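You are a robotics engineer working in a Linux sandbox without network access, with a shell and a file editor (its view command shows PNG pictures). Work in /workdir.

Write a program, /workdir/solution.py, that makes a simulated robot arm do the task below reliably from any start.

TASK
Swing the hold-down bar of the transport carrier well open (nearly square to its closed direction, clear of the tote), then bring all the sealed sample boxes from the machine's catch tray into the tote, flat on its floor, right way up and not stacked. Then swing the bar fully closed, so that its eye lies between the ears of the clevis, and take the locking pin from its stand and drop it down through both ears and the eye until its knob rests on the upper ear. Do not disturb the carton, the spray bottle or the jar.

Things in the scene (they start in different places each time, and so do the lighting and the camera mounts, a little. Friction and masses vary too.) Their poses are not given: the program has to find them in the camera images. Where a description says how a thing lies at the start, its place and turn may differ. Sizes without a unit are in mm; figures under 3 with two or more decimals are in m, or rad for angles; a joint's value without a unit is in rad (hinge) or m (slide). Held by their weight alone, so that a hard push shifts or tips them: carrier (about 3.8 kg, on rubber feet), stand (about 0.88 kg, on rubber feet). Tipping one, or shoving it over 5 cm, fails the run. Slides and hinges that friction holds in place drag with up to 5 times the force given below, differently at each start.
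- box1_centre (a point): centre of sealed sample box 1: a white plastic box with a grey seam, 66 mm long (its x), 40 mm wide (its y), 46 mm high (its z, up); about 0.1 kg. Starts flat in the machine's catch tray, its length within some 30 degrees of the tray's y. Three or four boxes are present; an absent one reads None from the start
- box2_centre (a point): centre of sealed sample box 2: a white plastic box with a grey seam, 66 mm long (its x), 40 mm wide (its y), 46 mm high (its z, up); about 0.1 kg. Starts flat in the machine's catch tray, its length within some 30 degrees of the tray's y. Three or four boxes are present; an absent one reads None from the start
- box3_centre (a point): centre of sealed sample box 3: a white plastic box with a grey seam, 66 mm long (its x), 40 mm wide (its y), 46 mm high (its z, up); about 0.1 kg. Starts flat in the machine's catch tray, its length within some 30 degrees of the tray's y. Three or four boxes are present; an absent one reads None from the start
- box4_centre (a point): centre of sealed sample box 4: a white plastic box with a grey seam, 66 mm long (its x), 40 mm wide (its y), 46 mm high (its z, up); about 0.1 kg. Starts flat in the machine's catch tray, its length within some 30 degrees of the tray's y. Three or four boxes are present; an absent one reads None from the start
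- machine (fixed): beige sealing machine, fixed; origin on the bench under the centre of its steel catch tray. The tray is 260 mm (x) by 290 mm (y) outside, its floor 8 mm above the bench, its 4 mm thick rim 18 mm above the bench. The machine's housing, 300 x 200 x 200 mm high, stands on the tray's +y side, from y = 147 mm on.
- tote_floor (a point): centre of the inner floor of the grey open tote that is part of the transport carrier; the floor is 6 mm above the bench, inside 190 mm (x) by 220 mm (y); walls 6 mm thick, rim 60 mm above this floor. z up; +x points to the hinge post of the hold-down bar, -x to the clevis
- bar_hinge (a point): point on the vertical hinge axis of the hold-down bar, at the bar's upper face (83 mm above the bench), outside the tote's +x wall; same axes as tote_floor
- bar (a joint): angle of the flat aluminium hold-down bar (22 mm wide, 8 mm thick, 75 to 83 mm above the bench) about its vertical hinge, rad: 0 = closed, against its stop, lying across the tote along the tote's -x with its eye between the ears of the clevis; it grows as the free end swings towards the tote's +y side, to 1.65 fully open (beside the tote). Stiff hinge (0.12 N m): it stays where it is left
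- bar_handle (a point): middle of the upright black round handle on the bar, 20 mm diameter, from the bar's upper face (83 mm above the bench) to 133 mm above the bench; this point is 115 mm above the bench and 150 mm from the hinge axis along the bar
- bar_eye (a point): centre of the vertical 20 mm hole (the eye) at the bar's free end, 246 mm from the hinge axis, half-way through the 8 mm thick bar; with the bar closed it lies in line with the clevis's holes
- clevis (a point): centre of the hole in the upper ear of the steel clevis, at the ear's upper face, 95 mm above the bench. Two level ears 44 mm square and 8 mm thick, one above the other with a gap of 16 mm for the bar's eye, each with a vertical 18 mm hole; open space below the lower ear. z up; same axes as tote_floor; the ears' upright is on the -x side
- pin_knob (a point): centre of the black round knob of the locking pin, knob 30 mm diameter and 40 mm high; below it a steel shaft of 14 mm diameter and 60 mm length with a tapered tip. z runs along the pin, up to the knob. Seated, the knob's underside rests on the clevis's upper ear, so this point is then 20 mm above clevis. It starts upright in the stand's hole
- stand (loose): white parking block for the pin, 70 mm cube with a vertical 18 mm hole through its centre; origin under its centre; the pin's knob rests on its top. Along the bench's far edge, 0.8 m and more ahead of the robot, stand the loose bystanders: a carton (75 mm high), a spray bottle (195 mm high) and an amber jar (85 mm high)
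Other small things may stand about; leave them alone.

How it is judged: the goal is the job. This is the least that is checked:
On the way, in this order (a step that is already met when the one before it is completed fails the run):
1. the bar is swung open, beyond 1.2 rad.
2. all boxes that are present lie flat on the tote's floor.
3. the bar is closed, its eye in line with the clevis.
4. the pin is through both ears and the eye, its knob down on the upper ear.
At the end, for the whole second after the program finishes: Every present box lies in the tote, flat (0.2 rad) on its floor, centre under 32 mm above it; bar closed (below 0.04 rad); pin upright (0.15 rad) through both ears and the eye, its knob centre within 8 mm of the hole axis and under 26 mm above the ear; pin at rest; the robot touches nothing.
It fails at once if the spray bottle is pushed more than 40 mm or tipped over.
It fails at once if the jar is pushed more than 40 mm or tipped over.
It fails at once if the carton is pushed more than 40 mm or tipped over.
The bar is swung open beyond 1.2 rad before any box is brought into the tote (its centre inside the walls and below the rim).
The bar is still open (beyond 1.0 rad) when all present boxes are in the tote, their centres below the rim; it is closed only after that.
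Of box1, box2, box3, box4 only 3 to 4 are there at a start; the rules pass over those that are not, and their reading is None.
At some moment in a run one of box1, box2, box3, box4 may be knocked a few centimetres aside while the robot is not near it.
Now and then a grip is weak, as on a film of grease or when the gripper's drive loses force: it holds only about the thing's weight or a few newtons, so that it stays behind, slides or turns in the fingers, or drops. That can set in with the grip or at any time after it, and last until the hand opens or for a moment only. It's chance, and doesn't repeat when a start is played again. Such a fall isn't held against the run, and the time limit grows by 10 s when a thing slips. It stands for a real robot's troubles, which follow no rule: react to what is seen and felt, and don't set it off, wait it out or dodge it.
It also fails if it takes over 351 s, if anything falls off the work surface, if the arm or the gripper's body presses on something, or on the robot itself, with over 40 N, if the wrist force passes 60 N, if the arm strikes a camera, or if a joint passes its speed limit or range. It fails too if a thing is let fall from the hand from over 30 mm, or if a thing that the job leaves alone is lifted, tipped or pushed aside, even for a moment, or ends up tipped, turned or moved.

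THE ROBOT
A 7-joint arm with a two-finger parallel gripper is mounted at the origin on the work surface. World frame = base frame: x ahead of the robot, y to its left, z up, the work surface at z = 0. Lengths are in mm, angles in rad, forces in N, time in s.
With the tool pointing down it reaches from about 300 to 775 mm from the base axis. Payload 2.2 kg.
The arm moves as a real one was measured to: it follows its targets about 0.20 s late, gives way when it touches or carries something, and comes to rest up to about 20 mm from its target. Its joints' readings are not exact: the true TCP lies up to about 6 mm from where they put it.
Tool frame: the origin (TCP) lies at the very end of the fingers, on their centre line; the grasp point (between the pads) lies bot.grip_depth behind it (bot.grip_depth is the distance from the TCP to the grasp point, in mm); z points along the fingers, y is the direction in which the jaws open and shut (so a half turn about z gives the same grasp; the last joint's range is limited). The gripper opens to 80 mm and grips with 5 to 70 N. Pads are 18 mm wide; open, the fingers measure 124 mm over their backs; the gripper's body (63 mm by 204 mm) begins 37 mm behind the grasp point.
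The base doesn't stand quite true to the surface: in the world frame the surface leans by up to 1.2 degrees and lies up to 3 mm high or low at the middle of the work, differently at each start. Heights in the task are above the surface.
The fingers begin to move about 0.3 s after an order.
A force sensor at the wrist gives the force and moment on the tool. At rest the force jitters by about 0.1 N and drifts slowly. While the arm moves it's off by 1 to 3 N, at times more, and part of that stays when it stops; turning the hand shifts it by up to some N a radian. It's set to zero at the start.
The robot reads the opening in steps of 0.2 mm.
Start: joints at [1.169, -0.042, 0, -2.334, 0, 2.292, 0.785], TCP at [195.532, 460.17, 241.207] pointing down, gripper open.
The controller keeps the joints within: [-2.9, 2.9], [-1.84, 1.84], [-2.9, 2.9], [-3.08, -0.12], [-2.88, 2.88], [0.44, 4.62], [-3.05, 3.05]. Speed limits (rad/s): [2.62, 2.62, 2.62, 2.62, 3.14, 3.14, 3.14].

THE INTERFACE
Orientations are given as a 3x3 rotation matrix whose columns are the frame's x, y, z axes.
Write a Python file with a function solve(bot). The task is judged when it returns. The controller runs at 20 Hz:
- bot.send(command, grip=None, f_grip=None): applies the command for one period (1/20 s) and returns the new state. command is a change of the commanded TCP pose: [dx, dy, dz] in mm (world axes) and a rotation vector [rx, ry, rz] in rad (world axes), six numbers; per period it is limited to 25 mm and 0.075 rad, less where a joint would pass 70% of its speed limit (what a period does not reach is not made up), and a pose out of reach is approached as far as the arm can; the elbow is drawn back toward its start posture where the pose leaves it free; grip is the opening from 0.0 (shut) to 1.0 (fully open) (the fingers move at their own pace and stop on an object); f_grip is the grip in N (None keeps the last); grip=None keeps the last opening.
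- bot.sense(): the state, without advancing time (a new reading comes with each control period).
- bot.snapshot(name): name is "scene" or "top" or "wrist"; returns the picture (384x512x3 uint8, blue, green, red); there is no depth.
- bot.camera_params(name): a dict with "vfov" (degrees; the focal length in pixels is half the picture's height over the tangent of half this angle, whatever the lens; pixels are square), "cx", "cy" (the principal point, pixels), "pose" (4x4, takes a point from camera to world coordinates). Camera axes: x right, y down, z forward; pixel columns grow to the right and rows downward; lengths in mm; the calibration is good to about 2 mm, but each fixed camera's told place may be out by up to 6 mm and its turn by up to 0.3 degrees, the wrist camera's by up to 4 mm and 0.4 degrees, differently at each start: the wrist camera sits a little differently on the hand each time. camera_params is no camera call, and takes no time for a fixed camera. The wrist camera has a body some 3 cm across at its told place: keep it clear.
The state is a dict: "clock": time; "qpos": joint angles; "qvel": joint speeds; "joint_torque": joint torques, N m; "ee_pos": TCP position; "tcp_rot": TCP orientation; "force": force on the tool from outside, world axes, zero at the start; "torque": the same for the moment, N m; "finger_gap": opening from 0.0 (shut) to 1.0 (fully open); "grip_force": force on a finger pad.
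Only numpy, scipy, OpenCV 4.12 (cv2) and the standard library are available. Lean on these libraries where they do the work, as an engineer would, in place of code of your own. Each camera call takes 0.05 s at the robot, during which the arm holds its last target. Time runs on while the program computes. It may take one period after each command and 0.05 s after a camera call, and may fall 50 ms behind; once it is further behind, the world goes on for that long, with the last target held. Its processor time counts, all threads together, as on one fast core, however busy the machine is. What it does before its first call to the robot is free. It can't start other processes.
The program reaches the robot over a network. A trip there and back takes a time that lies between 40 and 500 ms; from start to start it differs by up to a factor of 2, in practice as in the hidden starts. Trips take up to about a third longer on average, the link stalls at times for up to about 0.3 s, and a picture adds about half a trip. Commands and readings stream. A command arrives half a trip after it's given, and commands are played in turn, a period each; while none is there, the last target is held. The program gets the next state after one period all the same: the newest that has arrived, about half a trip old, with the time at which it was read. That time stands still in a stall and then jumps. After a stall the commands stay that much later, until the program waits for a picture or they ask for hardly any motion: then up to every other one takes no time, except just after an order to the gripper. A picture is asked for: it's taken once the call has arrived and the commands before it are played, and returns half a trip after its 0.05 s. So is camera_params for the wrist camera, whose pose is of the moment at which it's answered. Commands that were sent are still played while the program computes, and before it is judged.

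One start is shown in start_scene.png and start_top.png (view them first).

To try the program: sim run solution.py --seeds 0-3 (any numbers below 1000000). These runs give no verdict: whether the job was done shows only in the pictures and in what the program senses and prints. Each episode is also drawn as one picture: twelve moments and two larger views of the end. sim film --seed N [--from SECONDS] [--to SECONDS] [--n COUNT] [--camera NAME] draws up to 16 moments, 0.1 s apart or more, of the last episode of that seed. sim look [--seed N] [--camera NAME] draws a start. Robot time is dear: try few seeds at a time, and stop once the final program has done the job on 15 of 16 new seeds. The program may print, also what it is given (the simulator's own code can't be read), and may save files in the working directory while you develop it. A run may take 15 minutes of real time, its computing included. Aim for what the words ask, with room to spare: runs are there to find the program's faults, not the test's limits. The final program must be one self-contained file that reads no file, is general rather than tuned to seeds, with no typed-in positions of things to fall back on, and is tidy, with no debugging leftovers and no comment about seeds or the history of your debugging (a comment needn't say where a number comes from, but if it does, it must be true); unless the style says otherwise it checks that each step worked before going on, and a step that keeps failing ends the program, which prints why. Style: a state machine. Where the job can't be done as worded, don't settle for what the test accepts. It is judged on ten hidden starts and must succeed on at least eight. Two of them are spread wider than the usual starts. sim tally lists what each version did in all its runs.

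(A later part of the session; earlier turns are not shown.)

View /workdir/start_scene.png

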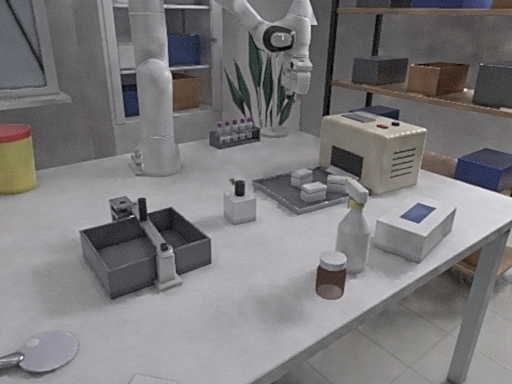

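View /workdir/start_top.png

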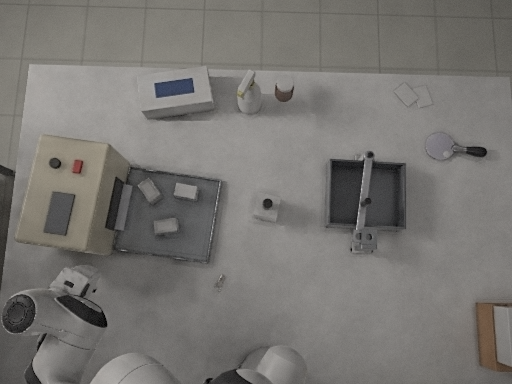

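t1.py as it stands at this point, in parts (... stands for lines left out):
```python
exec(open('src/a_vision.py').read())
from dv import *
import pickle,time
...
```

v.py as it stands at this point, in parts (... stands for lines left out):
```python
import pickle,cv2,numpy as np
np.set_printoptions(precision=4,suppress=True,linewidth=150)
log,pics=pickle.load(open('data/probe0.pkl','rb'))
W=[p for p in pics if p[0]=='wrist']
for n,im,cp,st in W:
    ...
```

```bash
cd /workdir; python3 - <<'E'
s=open('src/a_vision.py').read()
s=s.replace('''import itertools
from dataclasses import dataclass
''','''"""Open the carrier's bar, move the sample boxes into the tote, close the bar and pin it.

A state machine (Job) looks, acts and checks in turn. Things are found by matching edge
models to pictures: roughly in the top camera, then exactly in the wrist camera. Grasps
and routes are chosen by their clearance in a simple collision model.
Lengths are in mm, angles in rad, forces in N.
"""
import itertools
from collections import Counter
from dataclasses import dataclass
from functools import cache
''')
s=s.replace('''cv2.setNumThreads(1)
''','''cv2.setNumThreads(1)
inv, norm = np.linalg.inv, np.linalg.norm
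''').replace('''inv = np.linalg.inv
norm = np.linalg.norm


''','')
s=s.replace('''        self._fields = {}

''','''        self.clear = np.ones(image.shape[:2], np.uint8)
        self._fields = {}

    def mask(self, points):
        """Ignore the part of the picture that is covered by the hull of these world points."""
        cv2.fillConvexPoly(self.clear, cv2.convexHull(self.project(points).astype(np.int32)), 0)

''',1)
s=s.replace('''        return ((uv > 3) & (uv < self.size - 4)).all(-1)
''','''        u, v = np.clip(uv, 0, self.size - 1).astype(int).T
        return ((uv > 3) & (uv < self.size - 4)).all(-1) & (self.clear[v, u] > 0)
''')
s=s.replace("field = cv2.GaussianBlur(field, (0, 0), blur)","field = cv2.GaussianBlur(field * self.clear[..., None], (0, 0), blur)")
s=s.replace("FAINT_EDGE = 0.012      # relative change of brightness per pixel\n\n\n","")
s=s.replace("# ---------------------------------------------------------------- edge models\n","# ---------------------------------------------------------------- edge matching\n\nFAINT_EDGE = 0.012      # relative change of brightness per pixel\n\n")
s=s.replace('''    def edges(self, eye):''','''    def turned(self, R):
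        """Turn the edges and solids by right angles."""
        self.points, self.tangents = self.points @ R.T, self.tangents @ R.T
        self.solids = [(np.minimum(R @ a, R @ b), np.maximum(R @ a, R @ b)) for a, b in self.solids]
        return self

    def edges(self, eye):''')
open('src/a_vision.py','w').write(s)
E
cat > src/b_models.py <<'E'


# ---------------------------------------------------------------- the things
# Frames lie on the bench under the thing's centre; the bar's lies under its hinge,
# a box's in its centre and the pin's in the centre of its knob.

HINGE_X, HANDLE_RADIUS, CLEVIS_X = 112.0, 150.0, -134.0
TOTE_FLOOR, TRAY_FLOOR, EAR_TOP, STAND_TOP, HANDLE_TOP = 6.0, 8.0, 95.0, 70.0, 133.0
PIN_TIP = np.array([0, 0, -80.0])
BOX_SIZE = np.array([66.0, 40.0, 46.0])
UPRIGHT, ON_SIDE, ON_END, UPSIDE_DOWN = range(4)
BOX_RESTS = [np.round(rotation(np.pi * np.array(r)))
             for r in ((0, 0, 0), (0.5, 0, 0), (0, 0.5, 0), (1, 0, 0))]

# Solid parts as (x0, x1, y0, y1, z0, z1).
TOTE_WALLS = [(-101, -95, -116, 116, 0, 66), (95, 101, -116, 116, 0, 66),
              (-101, 101, -116, -110, 0, 66), (-101, 101, 110, 116, 0, 66)]
CARRIER_PARTS = TOTE_WALLS + [(-166, -112, -22, 22, 0, EAR_TOP), (101, 128, -15, 15, 0, 100)]
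BAR_PARTS = [(-229, 0, -11, 11, 75, 83), (-263, -229, -17, 17, 75, 83)]
HANDLE_PART = (-160, -140, -10, 10, 83, HANDLE_TOP)
MACHINE_PARTS = [(-150, 150, 147, 347, 0, 200), (-72, 72, 117, 147, 36, 48), (-72, 72, 132, 147, 36, 60),
                 (-130, -126, -145, 145, 0, 18), (126, 130, -145, 145, 0, 18),
                 (-130, 130, -145, -141, 0, 18), (-100, 110, 200, 300, 200, 218)]
STAND_PART = (-35, 35, -35, 35, 0, STAND_TOP)
KNOB_PART = (-15, 15, -15, 15, -20, 20)


def carrier_shape():
    shape = Shape(7).rect(-101, 101, -116, 116, 66).rect(-95, 95, -110, 110, 66)
    for wall in TOTE_WALLS:
        shape.solid(*wall)
    shape.step = 3
    shape.rect(-166, -112, -22, 22, EAR_TOP).solid(-166, -112, -22, 22, 87, EAR_TOP)
    return shape.circle(CLEVIS_X, 0, EAR_TOP, 9)


def bar_shape():
    shape = Shape(6).line((-226, 11, 83), (-20, 11, 83)).line((-226, -11, 83), (-20, -11, 83))
    shape.rect(-263, -229, -17, 17, 83).circle(-246, 0, 83, 10, 12)
    shape.circle(-HANDLE_RADIUS, 0, HANDLE_TOP, 10).post(-HANDLE_RADIUS, 0, 95, HANDLE_TOP, 10)
    return shape.solid(*BAR_PARTS[0]).solid(-158, -142, -8, 8, 83, HANDLE_TOP)


def tray_shape(step, rims):
    shape = Shape(step)
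    for x, y in rims:
        shape.line((-x, -y, 18), (x, -y, 18))
        shape.line((-x, -y, 18), (-x, 140, 18)).line((x, -y, 18), (x, 140, 18))
    return shape


def box_shape(rest):
    shape = Shape(6).rect(-32.5, 32.5, -19.5, 19.5, 22.7).rect(-32.5, 32.5, -19.5, 19.5, -22.7)
    shape.rect(-33, 33, -20, 20, 8).uprights(-32.5, 32.5, -19.5, 19.5, -22, 22)
    shape.step = 12
    return shape.rect(-22.5, 22.5, -12.5, 12.5, 23).solid(-32.5, 32.5, -19.5, 19.5, -23, 23).turned(rest)


def pad_shape():
    """Outlines of the black finger pads with the gripper open, in the tool frame."""
    shape = Shape(0.7)
    for side in (-1, 1):
        shape.line((8.75, side * 41, PAD_EDGE), (8.75, side * 48, PAD_EDGE))
        shape.line((8.75, side * 49.4, PAD_EDGE - 1), (8.75, side * 49.4, PAD_EDGE - 13))
    return shape


PAD_EDGE = -2.0
CARRIER, BAR, PADS = carrier_shape(), bar_shape(), pad_shape()
TOTE_RIM = Shape(16).rect(-101, 101, -116, 116, 66).rect(-95, 95, -110, 110, 66)
TRAY = tray_shape(7, [(130, 145), (126, 141)])
MACHINE_OUTLINE = tray_shape(16, [(128, 143)]).rect(-150, 150, 147, 347, 200)
BOXES = [box_shape(rest) for rest in BOX_RESTS]
STAND = Shape(5).rect(-35, 35, -35, 35, STAND_TOP).rect(-35, 35, -35, 35, 0).solid(*STAND_PART)
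KNOB = Shape(4).circle(0, 0, 20, 15, 32).post(0, 0, -20, 20, 15).solid(-12, 12, -12, 12, -20, 20)
PIN = (Shape(4).circle(0, 0, 20, 15, 32).circle(0, 0, -20, 15, 32).post(0, 0, -20, 20, 15)
       .post(0, 0, -70, -22, 7).solid(-11, 11, -11, 11, -21, 20).solid(-5, 5, -5, 5, -80, -20))


@dataclass(eq=False)
class Box:
    frame: np.ndarray       # level frame in the box's centre
    rest: int               # the face it lies on
    score: float = 0.0

    @property
    def centre(self):
        return self.frame[:3, 3]

    @property
    def size(self):
        return np.abs(BOX_RESTS[self.rest]) @ BOX_SIZE

    @property
    def part(self):
        return tuple(np.outer(self.size, [-0.5, 0.5]).ravel())


def bar_pose(carrier, angle):
    return carrier @ pose((HINGE_X, 0, 0), -angle)


# ---------------------------------------------------------------- finding things

BOX_MATCH = 0.42


def refine(view, shape, T, sigma, others=(), radii=(4, 3, 2, 2)):
    """Fit x, y, z and yaw of one shape; returns its world pose."""
    to_camera = inv(view.camera)
    hiding = [(view, blank(s), to_camera @ U) for s, U in others]
    x, _ = fit(lambda x: [(view, shape, to_camera @ T @ pose(x[:3], x[3]))] + hiding,
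               np.zeros(4), sigma, radii)
    return T @ pose(x[:3], x[3])


@cache
def blank(shape):
    """A shape that only hides others."""
    solids = Shape(shape.step)
    solids.solids = shape.solids
    return solids


def locate(view, shape, T, reach, turn, heights, blur=1.2, step=1.5):
    """Search round the pose T on a fine grid; returns the best world pose."""
    grid = span(reach, step)
    yaws = span(turn, turn / 3) if turn else [0.0]
    return max((search(view, shape, T @ pose((0, 0, z)), grid, grid, yaws, blur)[0] for z in heights),
               key=lambda found: found[0])[1]


def calibrate_mount(views, told):
    """Correct the wrist camera's place on the hand from where it sees the finger pads."""
    def pads_in(view):
        return inv(view.hand) @ locate(view, PADS, view.hand, 7, 0, span(6, 1), 1.0, 0.3)

    def layout(x):
        return [(view, PADS, inv(told) @ pose(x)) for view in views]

    guesses = [fit(layout, pads_in(view)[:3, 3], [3, 3, 3], (2, 2, 2)) for view in views]
    shift, share = max(guesses, key=lambda guess: guess[1])
    return pose(-shift) @ told if share > 0.6 and norm(shift) < 9 else told


def rough_carrier(top):
    """Carrier pose and bar angle in the top camera, from a search of the whole work area."""
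    found = search(top, TOTE_RIM, pose((530, 0, 0)), span(250, 6), span(560, 6), span(0.8, 0.05),
                   1.2, count=4, apart=12, tile=700)
    carriers = [refine(top, CARRIER, T, [5, 5, 4, 0.05], radii=(2, 2)) for _, T in found]
    carrier = max(carriers, key=lambda T: match(top, CARRIER, T))
    return carrier, bar_angle(top, carrier, np.arange(0, 1.66, 0.015))


def bar_angle(view, carrier, angles):
    return max(angles, key=lambda a: match(view, BAR, bar_pose(carrier, a), [(CARRIER, carrier)], 1.2))


def rough_machine(top):
    found = search(top, MACHINE_OUTLINE, pose((500, 0, 0)), span(240, 7), span(520, 7), span(0.9, 0.045),
                   1.4, count=5, apart=12, tile=700)
    machines = [refine(top, MACHINE_OUTLINE, T, [5, 5, 5, 0.05], radii=(2, 2)) for _, T in found]
    return max(machines, key=lambda T: match(top, MACHINE_OUTLINE, T) + beige_share(top, T))


def beige_share(view, machine):
    """Share of the housing's top that has the housing's colour."""
    grid = np.array(list(itertools.product(span(130, 20), 247 + span(80, 20), [200])))
    blue, _, red = (sample(view.image[..., k].astype(np.float32), view.project(apply(machine, grid)))
                    for k in range(3))
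    return float(np.mean(red > 1.12 * blue))


def rough_stand(top, carrier, machine):
    """The stand in the top camera: a dark spot within reach with the stand's edges round it."""
    dark = 1 - cv2.GaussianBlur(top.grey, (0, 0), 2) / cv2.medianBlur(top.grey.astype(np.uint8), 25).clip(1)
    found = []
    for v, u in np.argwhere((dark == ndimage.maximum_filter(dark, 15)) & (dark > 0.3)):
        spot = top.on_plane((u, v), STAND_TOP + 35) * [1, 1, 0]
        at_carrier, at_machine = apply(inv(carrier), spot), apply(inv(machine), spot)
        taken = ((abs(at_carrier[0] + 18) < 165 and abs(at_carrier[1]) < 135)
                 or (abs(at_machine[0]) < 150 and -160 < at_machine[1] < 420))
        if 280 < norm(spot) < 790 and spot[0] > 200 and not taken:
            _, T = search(top, STAND, pose(spot), span(6, 2), span(6, 2), span(0.8, 0.1), 0.8)[0]
            found.append((dark[v, u] + match(top, STAND, T) + match(top, KNOB, T @ pose((0, 0, 90))), T))
    return max(found, key=lambda f: f[0])[1] if found else None


def fit_carrier(view, carrier, angle, spread):
    """Carrier pose, bar angle and match in a wrist picture, within about spread mm of the guess."""
    if spread > 3:
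        carrier = locate(view, CARRIER, carrier, 2.5 * spread, 0.008 * spread, span(spread, 4), step=2)
    angle = bar_angle(view, carrier, np.clip(angle + span(0.2, 0.008), 0, 1.66))
    to_camera = inv(view.camera)

    def layout(x):
        T = to_camera @ carrier @ pose(x[:3], x[3], x[4:6])
        return [(view, CARRIER, T), (view, BAR, bar_pose(T, x[6]))]

    lean = 0.012 if spread > 3 else 0.003
    x, _ = fit(layout, [0, 0, 0, 0, 0, 0, angle], [2, 2, min(spread, 4), lean, lean, lean, 0.03], (4, 4, 3, 2, 2))
    carrier = carrier @ pose(x[:3], x[3], x[4:6])
    return carrier, x[6], match(view, BAR, bar_pose(carrier, x[6]), [(CARRIER, carrier)])


def find_boxes(view, floor, xs, ys, rests=(UPRIGHT,), others=(), count=7):
    """Boxes that lie on the plane z = 0 of the frame floor, with centres in a grid on it."""
    found = []
    for rest in rests:
        shape = BOXES[rest]
        level = floor @ pose((0, 0, Box(floor, rest).size[2] / 2))
        yaws = np.arange(0, 2 * np.pi if rest in (ON_SIDE, ON_END) else np.pi, 0.1)
        for _, T in search(view, shape, level, xs, ys, yaws, 1.5, count, 22):
            T = locate(view, shape, T, 3, 0.07, span(4, 4), 0.8, 1.0)
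            T = refine(view, shape, T, [2, 2, 2.5, 0.05], others, (2, 2))
            if seen_share(view, shape, T) > 0.7:
                found.append(Box(T, rest, match(view, shape, T, others)))
    boxes = []
    for box in sorted(found, key=lambda b: -b.score):
        if box.score > BOX_MATCH and all(gap_between(box, other) > -6 for other in boxes):
            boxes.append(box)
    return boxes


def seen_share(view, shape, T):
    return view.inside(view.project(apply(T, shape.points))).mean()


def gap_between(a, b):
    inner = np.array(list(itertools.product(*[(-0.5, -0.25, 0, 0.25, 0.5)] * 2, [0]))) * a.size
    return clearance(apply(a.frame, inner), [(b.frame, b.part)])


def fit_pin_in_hand(view, expected):
    """Pose of the pin in the tool frame and its match, searching along the ways it can slip."""
    from_tool = inv(view.camera) @ view.hand

    def slipped(x):
        return pose(x[:3]) @ expected @ pose(tilt=x[3:5])

    axis = expected[:3, 2]
    trials = [np.r_[dx * np.cross([0, 1, 0], axis) - drop * axis, 0, lean]
              for dx in span(4, 2) for drop in np.arange(-8, 25, 2) for lean in span(0.18, 0.06)]
    start = max(trials, key=lambda x: match(view, PIN, view.hand @ slipped(x), blur=1.5)
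                - 0.002 * norm(x[:3]) - 0.1 * abs(x[4]))
    x, _ = fit(lambda x: [(view, PIN, from_tool @ slipped(x))], start, [1.5, 1, 1.5, 0.02, 0.04], (5, 4, 3, 2, 2))
    return slipped(x), match(view, PIN, view.hand @ slipped(x))


# ---------------------------------------------------------------- the hand and its clearance
# A hand target is (x, y, z, yaw, pitch). With no pitch the tool points down and its x axis,
# the camera's side, has the heading yaw; a positive pitch raises that side.

OPEN = 80.0
TOOL_DOWN = np.diag([1.0, -1.0, -1.0])


def hand_pose(target):
    T = pose(target[:3], target[3])
    T[:3, :3] = T[:3, :3] @ rotation([0, -target[4], 0]) @ TOOL_DOWN
    return T


def azimuth(point):
    return np.arctan2(point[1], point[0])


def within_wrist_range(point, yaw):
    """The heading yaw, give or take a full turn, that the last joint can reach at a point."""
    return azimuth(point) + 0.785 + wrap(yaw - azimuth(point) - 0.785)


def reachable(target):
    wrist = apply(hand_pose(target), [0, 0, -219])
    return (abs(target[3] - azimuth(wrist) - 0.785) < 2.7 - 0.6 * abs(target[4])
            and 290 < norm(wrist[:2]) < 765)


def hull_points(part, step=10.0):
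    axes = [np.linspace(a, b, int(np.ceil((b - a) / step)) + 1) for a, b in np.reshape(part, (3, 2))]
    grid = np.array(list(itertools.product(*axes)))
    return grid[(np.isclose(grid, part[::2]) | np.isclose(grid, part[1::2])).any(1)]


def finger_points(gap, side):
    return np.array([(x, side * (gap / 2 + depth * thick), z)
                     for z, thick in ((0, 15), (-9, 15), (-18, 16), (-27, 19), (-36, 22), (-46, 24))
                     for x in (-10, 0, 10) for depth in (0, 0.5, 1)])


def ring(radius, z):
    a = np.arange(12) * np.pi / 6
    return np.c_[radius * np.cos(a), radius * np.sin(a), z + 0 * a]


HAND_POINTS = np.vstack([hull_points((-31.5, 31.5, -102, 102, -46, -46)),
                         hull_points((-31.5, 31.5, -102, 102, -120, -65), 22),
                         hull_points((45, 98, -15, 25, -110, -72), 20)]
                        + [ring(50, z) for z in (-130, -160, -190)])
FOREARM_END = np.vstack([ring(50, y)[:, [0, 2, 1]] for y in (-50, -15, 20, 55, 90, 115)]) + [-88, 0, 0]


def robot_points(target, gap):
    """Points on the fingers, the gripper, the camera and the wrist, in the world."""
    T = hand_pose(target)
    wrist = apply(T, [0, 0, -219])
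    return np.vstack([apply(T, tool_points(round(gap))), apply(pose(wrist, azimuth(wrist)), FOREARM_END)])


@cache
def tool_points(gap):
    return np.vstack([HAND_POINTS, finger_points(gap, -1), finger_points(gap, 1)])


def clearance(points, obstacles):
    """Least signed distance from world points to obstacles given as (pose, part)."""
    least = np.inf
    for T, part in obstacles:
        local = (points - T[:3, 3]) @ T[:3, :3]
        out = np.maximum(part[::2] - local, local - part[1::2])
        far = np.maximum(np.maximum(out[:, 0], out[:, 1]), out[:, 2])
        if far.min() < least:
            near = far < far.min() * 1.8 + 1
            least = min(least, far.min() if far.min() < 0 else norm(out[near].clip(0), axis=1).min())
    return least


def raised(target, dz):
    return np.asarray(target, float) + [0, 0, dz, 0, 0]


def column_clearance(target, gap, obstacles, load=None):
    """Clearance of the robot, and of load points in the tool frame, on a vertical way to a target."""
    points = robot_points(target, gap)
    if load is not None:
        points = np.vstack([points, apply(hand_pose(target), load)])
    return clearance(np.vstack([points + [0, 0, dz] for dz in (0, 22, 50)]), obstacles)
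E
python3 - <<'E'
s=open('/workdir/src/a_vision.py').read()
s=s.replace("def match(view, shape, T, others=()):","def match(view, shape, T, others=(), blur=0.6):").replace("view.field(0.6)","view.field(blur)")
s=s.replace('''    def inside(self, uv):''','''    def on_plane(self, uv, z):
        ray = self.camera[:3, :3] @ np.append((uv - self.centre) / self.focal, 1)
        return self.camera[:3, 3] + ray * (z - self.camera[2, 3]) / ray[2]

    def inside(self, uv):''')
open('/workdir/src/a_vision.py','w').write(s)
E
cat > src/c_arm.py <<'E'


# ---------------------------------------------------------------- the arm

PERIOD = 0.05
TURN_SPEED = 1.2
BUMP_FORCE = 28.0


class StepFailed(Exception):
    """A step did not work; the state machine decides what to try next."""


class Dropped(StepFailed):
    """The fingers closed on nothing while they should hold something."""


class Arm:
    """Streams targets to the robot and trims away the arm's sag and friction."""

    def __init__(self, bot):
        self.bot, self.state = bot, bot.sense()
        self.command = self.hand
        self.start_rotation = self.hand[:3, :3]
        self.target = np.r_[self.hand[:3, 3], yaw_of(self.hand), 0.0]
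        self.trim = np.zeros(6)
        self.opening, self.squeeze = OPEN, 20.0
        self.least_gap = None           # set while something is held
        self.trips, self.rest_readings, self.force_bias = [], [], np.zeros(3)
        self.lens = bot.camera_params("wrist")
        self.state = bot.sense()
        self.mount = inv(self.hand) @ self.lens["pose"]

    @property
    def hand(self):
        return rigid(self.state["tcp_rot"], self.state["ee_pos"])

    @property
    def gap(self):
        return self.state["finger_gap"] * OPEN

    @property
    def force(self):
        """Force on the tool, less the sensor's offset, which turns with the hand."""
        return self.state["force"] - (self.state["tcp_rot"] - self.start_rotation) @ self.force_bias

    @property
    def lag(self):
        """Time from a command until its effect shows in the readings."""
        return 0.2 + np.median(self.trips or [0.4])

    @property
    def still(self):
        return np.abs(self.state["qvel"]).max() < 0.02

    def error(self):
        goal, hand = hand_pose(self.target), self.hand
        return np.r_[goal[:3, 3] - hand[:3, 3], rotvec_of(goal[:3, :3] @ hand[:3, :3].T)]

    def tick(self, steer=0):
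        """One control period towards the target; steer selects the error axes to trim away."""
        limit = np.repeat([25, 0.07], 3)
        self.trim = np.clip(self.trim + steer * self.error() * 0.6 * PERIOD / self.lag, -limit, limit)
        goal = hand_pose(self.target)
        shift = goal[:3, 3] + self.trim[:3] - self.command[:3, 3]
        turn = rotvec_of(rotation(self.trim[3:]) @ goal[:3, :3] @ self.command[:3, :3].T)
        shift, turn = shift / max(1, norm(shift) / 24), turn / max(1, norm(turn) / 0.072)
        self.command = rigid(rotation(turn) @ self.command[:3, :3], self.command[:3, 3] + shift)
        self.state = self.bot.send(np.r_[shift, turn], grip=self.opening / OPEN, f_grip=self.squeeze)
        if self.least_gap is not None and self.gap < self.least_gap:
            self.least_gap = None
            raise Dropped("it slipped out of the fingers")

    def wait(self, seconds, steer=0, until=None):
        for _ in range(round(seconds / PERIOD)):
            self.tick(steer)
            if until is not None and until():
                return True
        return False

    def follow(self, waypoints, speeds, steer=0, until=None, fade=False):
        """Pass through waypoints, each leg at its speed. True if `until` stopped the motion."""
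        points = np.vstack([self.target, waypoints])
        legs = np.diff(points, axis=0)
        times = np.maximum(norm(legs[:, :3], axis=1) / speeds, norm(legs[:, 3:], axis=1) / TURN_SPEED)
        times = np.r_[0, np.cumsum(times + 1e-6)]
        window = np.hanning(10)[1:-1]
        clock = np.arange(1 - len(window), np.ceil(times[-1] / PERIOD) + len(window)) * PERIOD
        path = np.column_stack([np.convolve(np.interp(clock, times, column), window / window.sum(), "valid")
                                for column in points.T])
        pushing = norm(self.force)
        for target in path:
            self.target = target
            self.trim *= 0.95 if fade else 1
            self.tick(steer)
            if until is not None and until():
                return True
            if norm(self.force) > max(BUMP_FORCE, pushing + 10):
                self.give_way()
                raise StepFailed("the hand met something")
        return False

    def give_way(self):
        """Take the present position as the target, which relieves a contact."""
        self.target[:3] = self.hand[:3, 3]
        self.trim[:3] = 0
        self.wait(self.lag + 0.2)

    def arrive(self):
        self.wait(self.lag + 0.15)
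        self.wait(1.0, until=lambda: self.still)

    def settle(self, tolerance, axes=(1, 1, 1), error=None, patience=4.0):
        """Trim until the position is within tolerance along the given axes."""
        self.arrive()
        steer = np.r_[axes, 1, 1, 1]

        def there():
            off = self.error() * steer
            return norm(off[:3]) < tolerance and norm(off[3:]) < 0.035

        return there() or self.wait(patience, steer, there)

    def descend(self, z, speed, force, steer=(1, 1, 0, 1, 1, 1)):
        """Go down to height z; True if stopped by an upward force before or at that height."""
        rest = self.force[2]
        readings = []

        def touching():
            readings.append(self.force[2] - rest)
            return min(readings[-2:]) > force and len(readings) > 1

        goal = np.r_[self.target[:2], z, self.target[3:]]
        steer = np.array(steer)
        return self.follow([goal], speed, steer, touching) or self.wait(self.lag + 0.2, steer, touching)

    def open_to(self, gap):
        self.least_gap, self.opening = None, gap
        self.wait(self.lag + 2.0, until=lambda: abs(self.gap - gap) < 2.5)

    def grip(self, force, least, most):
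        """Close the fingers and check that they stop between two gaps."""
        before, gaps = self.gap, []
        self.opening, self.squeeze = 0.0, force

        def stopped():
            gaps.append((self.state["clock"], self.gap))
            recent = [gap for clock, gap in gaps if clock > gaps[-1][0] - 0.22]
            return len(set(gaps)) > 5 and 1 < len(set(gaps[-5:])) and np.ptp(recent) < 0.5 and self.gap < before - 2

        self.wait(self.lag + 2.5, until=stopped)
        if not least < self.gap < most:
            raise StepFailed(f"the fingers stopped at {self.gap:.0f} mm")
        self.least_gap = least - 5

    def look(self, mask=True):
        """A wrist picture, taken with the arm at rest."""
        self.wait(0.5)
        for _ in range(5):
            image = self.bot.snapshot("wrist")
            self.state = self.bot.sense()
            if self.still:
                break
            self.wait(0.15)
        view = View(image, self.lens, self.hand @ self.mount, self.hand)
        for side in (-1, 1) if mask else ():
            view.mask(apply(self.hand, finger_points(self.gap - 4, side) + [2, 0, 1]))
        if self.least_gap is None:
            self.learn_force_bias()
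        return view

    def look_from_top(self):
        params = self.bot.camera_params("top")
        return View(self.bot.snapshot("top"), params, np.asarray(params["pose"]))

    def learn_force_bias(self):
        self.rest_readings.append((self.state["tcp_rot"] - self.start_rotation, self.state["force"]))
        turns, forces = (np.concatenate(column) for column in zip(*self.rest_readings))
        self.force_bias = np.linalg.solve(turns.T @ turns + 0.01 * np.eye(3), turns.T @ forces)

    def time_the_link(self):
        before = self.bot.sense()["clock"]
        self.bot.camera_params("wrist")
        self.state = self.bot.sense()
        self.trips.append(float(np.clip(self.state["clock"] - before, 0.04, 0.7)))
E
cat > src/d_job.py <<'E'


# ---------------------------------------------------------------- the job

BAR_OPEN = 1.56
BAR_PITCH = 0.25        # leans the hand away from the things along the bench's far edge
BOX_GRIP, BAR_GRIP, PIN_GRIP = 35.0, 40.0, 40.0
GRIP_DEPTH = 19.0       # of the finger tips below a box's top
KNOB_DEPTH = 8.0        # of the finger tips below the knob's centre
TIME_LIMIT = 345.0
TRIES = 5


@dataclass
class Move:
    """How one box is to be taken, and where it goes."""
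    box: Box
    grasp: np.ndarray       # hand target
    gap: float              # opening of the fingers on the way down
    width: float            # of the box between the fingers
    merit: float
    release: np.ndarray = None
    to_tote: bool = False


class Job:
    """The state machine: each state is a method that returns the next state."""

    def __init__(self, bot):
        self.arm = Arm(bot)
        self.carrier = self.machine = self.stand = self.knob = None
        self.bar = 0.0
        self.total = 0                  # boxes in the scene
        self.stowed, self.loose = [], []
        self.move = self.pin_in_hand = self.dropped_at = None
        self.failures = Counter()

    def run(self):
        fallback = {
            self.survey: self.survey,
            self.open_bar: self.open_bar,
            self.choose_box: self.choose_box,
            self.pick_box: self.choose_box,
            self.carry_box: self.check_tote,
            self.check_tote: self.check_tote,
            self.seek_box: self.seek_box,
            self.close_bar: self.close_bar,
            self.pick_pin: self.pick_pin,
            self.insert_pin: self.check_pin,
            self.check_pin: self.check_pin,
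        }
        state = self.survey
        while state is not None:
            clock = self.arm.state["clock"]
            print(f"{clock:6.1f} s  {state.__name__}")
            try:
                state = state()
            except StepFailed as failure:
                print(f"          failed: {failure}")
                self.failures[state] += 1
                if self.failures[state] >= TRIES:
                    print(f"Giving up: {state.__name__} failed {TRIES} times, lastly because {failure}.")
                    return
                self.withdraw(failure)
                state = fallback[state]
        print(f"Done after {self.arm.state['clock']:.0f} s.")

    def withdraw(self, failure):
        """After a failure: stop, let go and lift the hand clear."""
        arm = self.arm
        if isinstance(failure, Dropped):
            self.dropped_at = arm.hand[:3, 3]
        arm.arrive()
        if arm.opening == 0:
            arm.open_to(min(OPEN, max(arm.gap, 30) + 14))
        arm.follow([raised(arm.target, max(0, 170 - arm.target[2]))], 100)

    # ------------------------------------------------------------ getting about

    def obstacles(self, without=None):
        bar = bar_pose(self.carrier, self.bar)
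        found = [(self.machine, part) for part in MACHINE_PARTS]
        found += [(self.carrier, part) for part in CARRIER_PARTS]
        found += [(bar, part) for part in BAR_PARTS + [HANDLE_PART]]
        found += [(box.frame, box.part) for box in self.stowed + self.loose if box is not without]
        found += [(self.stand, STAND_PART)]
        found += [(self.knob, KNOB_PART)] if self.knob is not None else []
        return found + [(pose(), (790, 1100, -250, 450, 0, 200))]

    def travel(self, goal, load=None, speed=380.0):
        """Go up, across and down to a goal, on the lowest and shortest route that is clear.

        A load (points in the tool frame) is kept from passing over the stand where that can be done.
        """
        arm, goal = self.arm, np.array(goal, float)
        start, gap = arm.target, max(arm.gap, arm.opening)
        obstacles = self.obstacles(without=self.move.box if load is not None and self.move else None)

        def room(targets):
            points = [robot_points(target, gap) for target in targets]
            if load is not None:
                points += [apply(hand_pose(target), load) for target in targets]
            return clearance(np.vstack(points), obstacles)

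        def sampled(route):
            return [a + (b - a) * t for a, b in zip(route, route[1:])
                    for t in np.linspace(0, 1, int(norm((b - a) * [1, 1, 1, 130, 130]) / 25) + 2)]

        across = np.array([start[1] - goal[1], goal[0] - start[0]])
        routes = []
        for height in (0, 125, 145, 175, 210, 250, 310):
            for aside in (0, -0.2, 0.2, -0.35, 0.35) if load is not None else (0,):
                a, b = raised(start, max(0, height - start[2])), raised(goal, max(0, height - goal[2]))
                via = (a + b) / 2 + np.r_[aside * across, 0, 0, 0]
                cruise = sampled([a, via, b])
                cost = max(a[2], b[2]) + height + 0.2 * norm(via - a) + 0.2 * norm(b - via)
                if load is not None:
                    cost += 4 * max(0, 85 - min(norm(t[:2] - self.stand[:2, 3]) for t in cruise))
                if aside == 0 or 330 < norm(via[:2]) < 700:
                    routes.append((cost, len(routes), [a, via, b], cruise))
        needed = min(22, room([raised(start, 100)]) - 2, room([raised(goal, 100)]) - 2)
        routes.sort()
        a, via, b = next((route for _, _, route, cruise in routes if room(cruise) > needed), routes[-1][2])
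        arm.follow([a, via, b, goal], np.array([170, speed, speed, 170]), fade=True)

    def look_at(self, point, yaw, height):
        """Wrist picture of a point on the bench, with the fingers open and at a height above it."""
        self.arm.opening = OPEN
        ahead = (0.2 * height - 50) * np.array([np.cos(yaw), np.sin(yaw), 0])
        spot = np.asarray(point) + ahead + [0, 0, height]
        spot[:2] *= np.clip(norm(spot[:2]), 320, 700) / norm(spot[:2])
        self.travel(np.r_[spot, within_wrist_range(spot, yaw), 0])
        return self.arm.look()

    def update_carrier(self, view, spread):
        carrier, bar, score = fit_carrier(view, self.carrier, self.bar, spread)
        trace("carrier", view, carrier, bar, score)
        if score < 0.25:
            raise StepFailed("the carrier's bar is not where it was expected")
        self.carrier, self.bar = carrier, bar

    # ------------------------------------------------------------ first look

    def survey(self):
        arm = self.arm
        for _ in range(3):
            arm.time_the_link()
        top = arm.look_from_top()
        first = arm.look(mask=False)
        self.carrier, self.bar = rough_carrier(top)
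        self.machine = rough_machine(top)
        self.stand = rough_stand(top, self.carrier, self.machine)
        trace("top", top, self.carrier, self.bar, self.machine, self.stand)
        if self.stand is None or match(top, CARRIER, self.carrier) < 0.25:
            raise StepFailed("the top camera does not show the carrier and the stand")
        self.knob = self.stand @ pose((0, 0, STAND_TOP + 20))

        centre = self.carrier[:3, 3] + [-20, 25, 300]
        arm.follow([raised(arm.target, 50), np.r_[400, 100, 300, 1.5, 0],
                    np.r_[centre, yaw_of(self.carrier) + np.pi / 2, 0]], np.array([200, 400, 400]))
        second = arm.look(mask=False)
        told = arm.mount
        arm.mount = calibrate_mount([first, second], inv(first.hand) @ first.camera)
        trace("mount", first, second, told, arm.mount)
        self.update_carrier(arm.look(), 10)
        return self.open_bar

    # ------------------------------------------------------------ the bar

    def on_handle(self, angle, height=HANDLE_TOP - 21):
        """Hand target on the handle, with the jaws along the bar."""
        bar = bar_pose(self.carrier, angle)
        point = apply(bar, [-HANDLE_RADIUS, -3, height])
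        return np.r_[point, yaw_of(self.carrier) + np.pi / 2 - angle, BAR_PITCH]

    def hover_over_handle(self):
        self.arm.opening = 50.0
        self.travel(raised(self.on_handle(self.bar), 85))
        self.update_carrier(self.arm.look(), 2)

    def swing_bar(self, angle, to_stop=False):
        """Swing the bar by its handle, let go and measure where it stands."""
        arm = self.arm
        self.hover_over_handle()
        grasp = self.on_handle(self.bar)
        arm.follow([raised(grasp, 35)], 120)
        arm.settle(3.0, (1, 1, 0))
        if arm.descend(grasp[2], 60, 10):
            arm.give_way()
            raise StepFailed("the fingers met something above the handle")
        arm.settle(2.5)
        arm.grip(BAR_GRIP, 16, 25)

        def tangent_force():
            return arm.force @ bar_pose(self.carrier, self.bar)[:3, 1]

        try:
            arc = np.linspace(self.bar, angle, 30)[1:]
            self.bar = angle
            arm.follow([self.on_handle(a) for a in arc], 70)
            if to_stop:
                arm.arrive()
                if not arm.follow([self.on_handle(a) for a in (0, -0.06, -0.14)], 4 / arm.lag,
                                  until=lambda: tangent_force() > 9):
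                    arm.arrive()
            else:
                arm.arrive()
        finally:
            at = apply(inv(bar_pose(self.carrier, 0)), arm.hand[:3, 3])
            self.bar = float(np.clip(np.arctan2(at[1], -at[0]), 0, 1.65))
        arm.open_to(45.0)
        arm.follow([raised(self.on_handle(self.bar), 85)], 120, fade=True)
        self.update_carrier(arm.look(), 2)

    def recheck_bar(self, state):
        """After a failed swing, find the bar anew from above the whole carrier."""
        if self.failures[state]:
            view = self.look_at(self.carrier[:3, 3], yaw_of(self.carrier) + np.pi / 2, 330)
            self.bar = bar_angle(view, self.carrier, np.arange(0, 1.66, 0.01))
            self.update_carrier(view, 8)

    def open_bar(self):
        self.recheck_bar(self.open_bar)
        if self.bar < 1.45:
            self.swing_bar(BAR_OPEN)
        if self.bar < 1.45:
            raise StepFailed(f"the bar stands at {self.bar:.2f} rad")
        return self.choose_box

    def close_bar(self):
        self.recheck_bar(self.close_bar)
        self.swing_bar(min(0.04, self.bar), to_stop=True)
        if self.bar > 0.012:
            raise StepFailed(f"the bar stands at {self.bar:.3f} rad")
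        return self.pick_pin

    # ------------------------------------------------------------ planning a box's move

    def grasps(self, box, pitches=(0.0,), shifts=(0.0,), twists=(0.0,)):
        """Reachable grasps of a box, best first, with their clearance as merit."""
        obstacles = self.obstacles(without=box)
        floor = box.centre[2] - box.size[2] / 2
        obstacles.append((pose((0, 0, floor - 6)), (-999, 999, -999, 999, -50, 0)))
        obstacles = [(T, part) for T, part in obstacles if clearance(box.centre[None], [(T, part)]) < 300]
        moves = []
        for quarter, pitch, shift, twist in itertools.product(range(4), pitches, shifts, twists):
            width, length = box.size[1 - quarter % 2], box.size[quarter % 2]
            if twist and width > 50:
                continue
            frame = box.frame @ pose(yaw=quarter * np.pi / 2)
            point = apply(frame, [shift * (length / 2 - 12) + 9 * np.sin(pitch), 0, box.size[2] / 2 - GRIP_DEPTH])
            grasp = np.r_[point, within_wrist_range(point, yaw_of(frame) + twist), pitch]
            if not reachable(grasp):
                continue
            gap = min(OPEN, width + 18 + 30 * abs(twist))
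            room = min(column_clearance(grasp, gap, obstacles),
                       clearance(apply(hand_pose(grasp), HAND_POINTS), [(box.frame, box.part)]) + 3)
            moves.append(Move(box, grasp, gap, width, room))
        return sorted(moves, key=lambda move: -move.merit)

    @staticmethod
    def load_of(move):
        """Points on the box in the tool frame."""
        return apply(inv(hand_pose(move.grasp)) @ move.box.frame, hull_points(move.box.part, 12))

    def release_at(self, move, point, yaw, pitch):
        """Hand target that sets the held box down on a point."""
        yaw = within_wrist_range(point, yaw)
        load = apply(hand_pose([0, 0, 0, yaw, pitch]), self.load_of(move))
        return np.r_[point - np.r_[load[:, :2].mean(0), load[:, 2].min()], yaw, pitch]

    def tote_place(self, move):
        """The release in the tote with most room, near a corner of the 2 by 2 layout; or None."""
        obstacles, load = self.obstacles(without=move.box), self.load_of(move)
        obstacles = [(T, part) for T, part in obstacles if T is not self.machine]
        best, best_merit = None, -np.inf
        for spread in (0, 1):
            for sx, sy in itertools.product((1, -1), (-1, 1)):
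                for dx, dy in itertools.product(span(24 * spread, 12), span(24 * spread + 4, 4 + 3 * spread)):
                    point = apply(self.carrier, [sx * 45 + dx, sy * 45 + dy, TOTE_FLOOR])
                    if any(norm(box.centre[:2] - point[:2]) < 48 for box in self.stowed):
                        continue
                    release = self.release_at(move, point, yaw_of(self.carrier), move.grasp[4])
                    room = column_clearance(release, min(OPEN, move.width + 11), obstacles, load)
                    merit = min(room, 9) - 0.05 * np.hypot(dx, dy) + 0.3 * sx - 0.1 * sy
                    if room > 5 and merit > best_merit:
                        best, best_merit = release, merit
            if best is not None:
                return best
        return None

    def tray_place(self, move, turn=0.0):
        """The release on a free spot of the tray from which the box is easy to take; or None."""
        obstacles, load = self.obstacles(without=move.box), self.load_of(move)
        obstacles = [(T, part) for T, part in obstacles if T is not self.carrier]
        options = []
        for x, y, k in itertools.product((-65, 0, 65), (-85, -45, -5), range(8)):
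            point = apply(self.machine, [x, y, TRAY_FLOOR])
            release = self.release_at(move, point, yaw_of(self.machine) + k * np.pi / 4, move.grasp[4] + turn)
            if reachable(release):
                options.append((abs(release[3] - move.grasp[3]) + 0.01 * abs(x) + 0.01 * abs(y + 55),
                                len(options), release))
        best, best_room = None, 5
        for _, _, release in sorted(options):
            room = min(column_clearance(release, min(OPEN, move.width + 14), obstacles, load), 16)
            if room > best_room:
                best, best_room = release, room
            if room == 16:
                break
        return best

    def direct_move(self, boxes):
        """The best move of an upright box straight into the tote, or None."""
        moves = [move for box in boxes if box.rest == UPRIGHT
                 for move in self.grasps(box, shifts=(0, -0.4, 0.4)) if move.merit > 6]
        for move in moves:
            off_centre = norm(move.grasp[:2] - move.box.centre[:2])
            move.merit = (min(move.merit, 14) - 6 * (move.width > 50) - 0.5 * off_centre
                          - 0.8 * abs(move.grasp[3] - self.arm.target[3]))
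        for move in sorted(moves, key=lambda m: -m.merit)[:4]:
            move.release, move.to_tote = self.tote_place(move), True
            if move.release is not None:
                return move
        return None

    def righting_move(self, box):
        """A move that turns a fallen box a quarter towards upright, or None."""
        top = box.frame[:3, :3] @ BOX_RESTS[box.rest][:, 2]
        for move in self.grasps(box, pitches=(-0.6, 0.8)):
            turn = -np.sign(move.grasp[4]) * 1.4
            towards = top @ [np.cos(move.grasp[3]), np.sin(move.grasp[3]), 0]
            if move.merit > 5 and (box.rest == UPSIDE_DOWN or towards * turn > 1):
                move.release = self.tray_place(move, turn)
                if move.release is not None:
                    return move
        return None

    def shunting_move(self, box):
        """A move of an awkwardly placed box to a free spot of the tray, or None."""
        moves = self.grasps(box, (0, 0.25, 0.5, 0.7, -0.25, -0.5), (0, -0.8, 0.8), (0, -0.3, 0.3))
        for move in moves:
            twist = abs(wrap(move.grasp[3] - yaw_of(box.frame), np.pi / 2))
            move.merit = min(move.merit, 10) - 10 * twist - 2 * abs(move.grasp[4]) - 0.1 * norm(
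                move.grasp[:2] - box.centre[:2]) if move.merit > 2 else -np.inf
        for move in sorted(moves, key=lambda m: -m.merit)[:4]:
            move.release = self.tray_place(move) if move.merit > -np.inf else None
            if move.release is not None:
                return move
        return None

    def plan(self, boxes):
        move = self.direct_move(boxes)
        for box in sorted(boxes, key=lambda b: b.rest):
            if move is None and box.rest != UPRIGHT:
                move = self.righting_move(box)
            if move is None:
                move = self.shunting_move(box)
        if move is None:
            raise StepFailed("no box can be grasped with enough room")
        trace("plan", move.grasp, move.release, move.width, move.to_tote, move.merit)
        return move

    # ------------------------------------------------------------ the boxes

    def in_tray(self, box):
        x, y, _ = apply(inv(self.machine), box.centre)
        return abs(x) < 130 and abs(y) < 145

    def in_tote(self, box):
        x, y, z = apply(inv(self.carrier), box.centre)
        return abs(x) < 85 and abs(y) < 100 and z < TOTE_FLOOR + 31

    def choose_box(self):
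        """Look over the tray and plan the next move."""
        if len(self.stowed) == 4:
            return self.close_bar
        view = self.look_at(apply(self.machine, [0, -15, 0]), yaw_of(self.machine), 300)
        machine = locate(view, TRAY, self.machine, 20, 0.05, span(8, 4), step=2)
        machine = refine(view, TRAY, machine, [3, 3, 3, 0.02], radii=(3, 2, 2))
        if match(view, TRAY, machine) < 0.2:
            raise StepFailed("the tray is not where it was expected")
        self.machine = machine
        floor, xs, ys = machine @ pose((0, 0, TRAY_FLOOR)), span(108, 3), span(120, 3)
        elsewhere = [box for box in self.loose if not self.in_tray(box)]
        boxes = find_boxes(view, floor, xs, ys)
        if len(boxes + elsewhere + self.stowed) < self.total or self.dropped_at is not None:
            boxes = find_boxes(view, floor, xs, ys, range(4), count=5)
        trace("tray", view, machine, boxes)
        self.loose = boxes + elsewhere
        self.total = min(4, max(self.total, 3, len(self.loose + self.stowed)))
        if len(self.loose + self.stowed) < self.total:
            return self.seek_box
        self.dropped_at = None
        if not self.loose:
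            return self.close_bar
        self.move = self.plan(self.loose)
        return self.pick_box

    def pick_box(self):
        """Measure the box again from close by, then grip it."""
        arm, move = self.arm, self.move
        arm.opening = move.gap
        self.travel(raised(move.grasp, 100))
        view = arm.look()
        floor = move.box.frame @ pose((0, 0, -move.box.size[2] / 2))
        seen = find_boxes(view, floor, span(10, 2), span(10, 2), [move.box.rest], count=1)
        trace("box", view, move.box, seen)
        if not seen or abs(wrap(yaw_of(seen[0].frame) - yaw_of(floor), np.pi)) > 0.15:
            self.loose.remove(move.box)
            raise StepFailed("the box is not where it was seen")
        turn = wrap(yaw_of(seen[0].frame) - yaw_of(floor), np.pi)
        shift = seen[0].centre - move.box.centre
        move.box.frame = pose(seen[0].centre, yaw_of(floor) + turn)
        move.grasp = move.grasp + np.r_[shift, turn, 0]

        arm.follow([raised(move.grasp, GRIP_DEPTH + 14)], 150)
        arm.settle(2.5, (1, 1, 0))
        if arm.descend(move.grasp[2], 18 / arm.lag, 8):
            arm.give_way()
            raise StepFailed("the fingers met something on the way down")
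        arm.settle(3.0)
        arm.grip(BOX_GRIP, move.width - 4, move.width + 12)
        return self.carry_box

    def carry_box(self):
        """Lift the box, carry it over and set it down by feel."""
        arm, move = self.arm, self.move
        load = self.load_of(move)
        self.loose.remove(move.box)
        self.travel(raised(move.release, 75 if move.to_tote else 60), load, 260)
        arm.settle(3.0, (1, 1, 0))
        touched = arm.descend(move.release[2] + 5, 18 / arm.lag, 6)
        if not touched:
            arm.descend(move.release[2] - 7, 12, 5)
        height = arm.hand[2, 3] - move.release[2]
        trace("set down", touched, height, arm.force, arm.error())
        if height > 24:
            arm.give_way()
            return self.return_box
        arm.target[2] = arm.hand[2, 3] - arm.trim[2] - 1
        arm.open_to(min(OPEN, arm.gap + 11))
        arm.follow([raised(arm.target, 60)], 120)
        return self.check_tote if move.to_tote else self.choose_box

    def return_box(self):
        """Something is in the way in the tote: take the box back to the tray."""
        move = self.move
        move.release, move.to_tote = self.tray_place(move), False
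        if move.release is None:
            raise StepFailed("there is no room to put the box down")
        self.loose.append(move.box)
        self.carry_box()
        return self.check_tote

    def check_tote(self):
        """See which boxes lie properly in the tote."""
        view = self.look_at(self.carrier[:3, 3], yaw_of(self.carrier), 260)
        self.update_carrier(view, 4)
        floor, walls = self.carrier @ pose((0, 0, TOTE_FLOOR)), [(CARRIER, self.carrier)]
        boxes = find_boxes(view, floor, span(75, 3), span(90, 3), others=walls)
        if len(boxes) <= len(self.stowed) or self.dropped_at is not None:
            boxes = find_boxes(view, floor, span(75, 3), span(90, 3), range(4), walls, 5)
        trace("tote", view, self.carrier, boxes)
        self.loose = [box for box in self.loose if not self.in_tote(box)]
        self.stowed = [box for box in boxes if box.rest == UPRIGHT and self.in_tote(box)]
        self.loose += [box for box in boxes if box not in self.stowed]
        return self.choose_box

    def seek_box(self):
        raise StepFailed("a box is missing")

    # ------------------------------------------------------------ the pin

    def pick_pin(self):
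        arm = self.arm
        self.move = None
        yaw = yaw_of(self.carrier)
        view = self.look_at(self.stand[:3, 3], yaw, 200)
        knob = locate(view, KNOB, self.stand @ pose((0, 0, STAND_TOP + 20)), 24, 0, span(8, 4), step=1)
        _, stand = search(view, STAND, knob @ pose((0, 0, -STAND_TOP - 20)), span(3, 1), span(3, 1),
                          span(0.8, 0.03), 1.2)[0]
        to_camera = inv(view.camera)

        def layout(x):
            T = to_camera @ stand @ pose(x[:3], x[3])
            return [(view, STAND, T), (view, KNOB, T @ pose((x[4], x[5], STAND_TOP + 20)))]

        x, _ = fit(layout, np.zeros(6), [3, 3, 4, 0.05, 1, 1], (5, 4, 3, 2, 2))
        stand, knob = (view.camera @ T for _, _, T in layout(x))
        trace("stand", view, stand, knob, match(view, KNOB, knob))
        if match(view, KNOB, knob) < 0.4:
            raise StepFailed("the pin is not in its stand")
        self.stand, self.knob = stand, knob

        point = knob[:3, 3] - [0, 0, KNOB_DEPTH]
        grasps = [np.r_[point, within_wrist_range(point, yaw + turn), 0] for turn in (0, 0.4, -0.4, 0.8, -0.8, 1.3)]
        obstacles = [(T, part) for T, part in self.obstacles() if T is not stand and T is not knob]
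        grasp = max(grasps, key=lambda g: min(15, column_clearance(g, 52, obstacles)))
        arm.opening = 52.0
        self.travel(raised(grasp, 42))
        arm.settle(2.0, (1, 1, 0))
        if arm.descend(grasp[2], 18 / arm.lag, 8):
            arm.give_way()
            raise StepFailed("the fingers met something above the knob")
        arm.settle(1.5)
        arm.grip(PIN_GRIP, 26, 34)
        self.pin_in_hand = inv(arm.hand) @ pose(knob[:3, 3], grasp[3])
        self.pin_in_hand[1, 3] = 0
        self.knob = None
        arm.follow([raised(arm.target, 90)], 60)
        return self.insert_pin

    def over_hole(self, height):
        """Hand target that holds the pin upright with its tip at a height above the clevis."""
        axis = TOOL_DOWN @ self.pin_in_hand[:3, 2]
        yaw, pitch = yaw_of(self.carrier), np.arctan2(axis[0], axis[2])
        tip = apply(hand_pose([0, 0, 0, yaw, pitch]) @ self.pin_in_hand, PIN_TIP)
        return np.r_[apply(self.carrier, [CLEVIS_X, 0, EAR_TOP + height]) - tip, yaw, pitch]

    def tip_position(self):
        """The pin's tip relative to the hole in the upper ear."""
        return apply(inv(self.carrier) @ self.arm.hand @ self.pin_in_hand, PIN_TIP) - [CLEVIS_X, 0, EAR_TOP]

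    def aim_tip(self, tolerance):
        """Trim the hand sideways until the pin's tip is over the hole."""
        arm = self.arm
        for _ in range(6):
            arm.arrive()
            off = self.tip_position() * [1, 1, 0]
            if norm(off) < tolerance:
                return
            arm.trim[:3] -= self.carrier[:3, :3] @ off

    def insert_pin(self):
        arm = self.arm
        load = apply(self.pin_in_hand, hull_points((-7, 7, -7, 7, -80, -20), 14))
        self.travel(self.over_hole(35), load, 200)
        for attempt in range(TRIES):
            view = arm.look()
            self.pin_in_hand, score = fit_pin_in_hand(view, self.pin_in_hand)
            trace("pin", view, self.pin_in_hand, score)
            view.mask(apply(view.hand @ self.pin_in_hand, hull_points((-9, 9, -9, 9, -82, -20))))
            view.mask(apply(view.hand @ self.pin_in_hand, hull_points(KNOB_PART)))
            view._fields.clear()
            self.update_carrier(view, 2)
            arm.follow([self.over_hole(8)], 50)
            self.aim_tip(0.9)
            trace("aimed", self.tip_position())
            touched = arm.descend(self.over_hole(-66)[2], 9 / arm.lag, 8, steer=np.zeros(6))
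            depth = -self.tip_position()[2]
            trace("inserted", touched, self.tip_position(), arm.force)
            if depth > 54:
                arm.target[2] = arm.hand[2, 3] - arm.trim[2] - 1
                arm.wait(0.3)
                trace("seated", arm.look())
                arm.open_to(52.0)
                arm.follow([raised(arm.target, 90)], 100)
                return self.check_pin
            arm.follow([self.over_hole(35)], 50)
        raise StepFailed("the pin does not go in")

    def check_pin(self):
        view = self.arm.look()
        seat = self.carrier @ pose((CLEVIS_X, 0, EAR_TOP + 20))
        knob = refine(view, KNOB, locate(view, KNOB, seat, 6, 0, [0], step=1), [2, 2, 4, 0.01])
        off = apply(inv(seat), knob[:3, 3])
        trace("knob", view, knob, off, match(view, KNOB, knob))
        if match(view, KNOB, knob) < 0.4 or norm(off[:2]) > 6 or abs(off[2]) > 5:
            raise StepFailed("the knob is not seated")
        return None


def solve(bot):
    Job(bot).run()
E
cat > src/z_dev.py <<'E'

import pickle as _pk, time as _tm, os as _os, traceback as _tb
_REC=[];_LOG=[];_J=[]
np.set_printoptions(precision=2,suppress=True,linewidth=200)
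def _ser(a):
    if isinstance(a,View): return ('V',a.image,a.focal,a.centre,a.camera,a.hand,a.clear.copy())
    if isinstance(a,Box): return ('B',a.frame.copy(),a.rest,a.score)
    if isinstance(a,list): return [_ser(b) for b in a]
    return a.copy() if isinstance(a,np.ndarray) else a
def _fmt(a):
    if isinstance(a,View): return ''
    if isinstance(a,Box): return 'B%d%s y%.2f s%.2f'%(a.rest,np.round(a.centre,1),yaw_of(a.frame),a.score)
    if isinstance(a,list): return ' '.join(_fmt(b) for b in a)
    if isinstance(a,np.ndarray) and a.shape==(4,4): return '%s y%.3f'%(np.round(a[:3,3],1),yaw_of(a))
    if isinstance(a,float): return '%.3f'%a
    return str(a)
def trace(name,*a):
    t=_J[0].arm.state['clock']
    _REC.append((name,t,[_ser(x) for x in a])); print('      .%.1f'%t,name,' | '.join(f for f in map(_fmt,a) if f))
def solve(bot):
    j=Job(bot);_J[:]=[j];tick=Arm.tick
    def t(self,*a,**k):
        try: return tick(self,*a,**k)
        finally:
            s=self.state;_LOG.append(np.r_[s['clock'],self.target,self.trim,s['ee_pos'],self.force,self.gap,s['grip_force'],s['qpos'],self.error()])
    Arm.tick=t
    try: j.run()
    except Exception: print(_tb.format_exc())
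    Arm.tick=tick
    n='data/run_%d.pkl'%(int(_tm.time()*1000)%10**8); print('saved',n,'trips',j.arm.trips)
    _pk.dump((_REC,np.array(_LOG)),open(n,'wb'))
E
cat > build.sh <<'E'
cat src/a_vision.py src/b_models.py src/c_arm.py src/d_job.py > lib.py
cat lib.py src/z_dev.py > dev.py
grep -v '^ *trace(' lib.py > solution.py
E
sh build.sh
cat > t3.py <<'E'
from lib import *
import lib
from dv import *
import pickle,time
log,pics=pickle.load(open('data/probe0.pkl','rb'))
V=[View(im,cp,cp['pose'],rigid(st['tcp_rot'],st['ee_pos'])) for n,im,cp,st in pics]
top=V[0]; W=[v for v,p in zip(V,pics) if p[0]=='wrist']
def tm(n,f,*a,**k):
    t=time.process_time();r=f(*a,**k);print(n,round(time.process_time()-t,2));return r
C,a=tm('car',rough_carrier,top);M=tm('mach',rough_machine,top);S=tm('stand',rough_stand,top,C,M);print(C[:3,3],a,M[:3,3],S[:3,3])
told=inv(W[0].hand)@W[0].camera
m=tm('mount',calibrate_mount,[W[0],W[6]],told);print(m[:3,3]-told[:3,3])
for w in W: w.camera=w.hand@m
print(tm('fitc',fit_carrier,W[4],C,a,10))
b=tm('boxes',find_boxes,W[1],M@pose((0,0,8)),span(108,3),span(120,3));print([(x.centre,x.score) for x in b])
b4=tm('boxes',find_boxes,W[1],M@pose((0,0,8)),span(108,3),span(120,3),range(4),count=5);print([(x.centre,x.rest,x.score) for x in b4])
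j=Job.__new__(Job);j.carrier,j.bar,j.machine,j.stand,j.knob,j.stowed,j.loose=C,1.56,M,S,None,[],b
class A: target=np.zeros(5)
j.arm=A;lib.trace=print
while j.loose:
    for x in j.loose: print(apply(inv(M),x.centre),[(round(g.merit),g.width) for g in j.grasps(x)])
    mv=tm('plan',j.plan,j.loose);j.loose.remove(mv.box)
    if mv.to_tote: j.stowed.append(Box(hand_pose(mv.release)@inv(hand_pose(mv.grasp))@mv.box.frame,0));print(apply(inv(C),j.stowed[-1].centre))
E
OMP_NUM_THREADS=1 python3 t3.py
```

```text
car 0.86
mach 0.72
stand 0.04
[ 562.077 -271.681    1.194] 0.375 [439.634 367.137   2.829] [463.395 -22.501   0.   ]
mount 0.06
[ 3.512 -1.969  2.769]
fitc 0.16
(array([[   0.997,   -0.079,   -0.002,  562.899],
       [   0.079,    0.997,    0.   , -275.026],
       [   0.002,   -0.   ,    1.   ,    1.483],
       [   0.   ,    0.   ,    0.   ,    1.   ]]), np.float64(0.3728103016876282), 0.6708654800799393)
boxes 0.28
[(array([482.562, 322.703,  31.366]), 0.73153327888816), (array([464.901, 410.445,  34.422]), 0.6917069194395989), (array([384.825, 325.114,  31.255]), 0.6686912239347688)]
boxes 1.34
[(array([482.854, 321.336,  35.26 ]), 3, 0.7562796138755326), (array([387.505, 323.554,  37.32 ]), 3, 0.7532341889911986), (array([464.901, 410.445,  34.422]), 0, 0.6917069194395989), (array([371.698, 236.376,  26.587]), 1, 0.4800220379378615)]
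[ 34.04  -51.56   28.537] [(24, np.float64(40.0)), (24, np.float64(40.0)), (20, np.float64(66.0)), (20, np.float64(66.0))]
[32.789 37.932 31.593] [(10, np.float64(66.0)), (5, np.float64(40.0)), (5, np.float64(40.0))]
[-61.592 -31.245  28.426] [(30, np.float64(66.0)), (30, np.float64(66.0)), (20, np.float64(40.0)), (20, np.float64(40.0))]
plan [482.562 322.703  35.366  -0.703   0.   ] [ 610.051 -313.496   34.194    0.068    0.   ] 40.0 True 13.437934130810039
plan 0.04
[ 45. -45.  29.]
[32.789 37.932 31.593] [(10, np.float64(66.0)), (5, np.float64(40.0)), (5, np.float64(40.0))]
[-61.592 -31.245  28.426] [(30, np.float64(66.0)), (30, np.float64(66.0)), (24, np.float64(40.0)), (24, np.float64(40.0))]
plan [384.825 325.114  35.255  -1.      0.   ] [ 603.618 -219.716   34.194    0.068    0.   ] 40.0 True 13.199721142188224
plan 0.03
[45. 49. 29.]
[32.789 37.932 31.593] [(10, np.float64(66.0)), (5, np.float64(40.0)), (5, np.float64(40.0))]
plan [465.258 407.265  38.422   1.682   0.   ] [ 516.796 -315.884   34.194    0.068    0.   ] 66.0 True 4.480368458103844
plan 0.02
[-45. -41.  29.]
```

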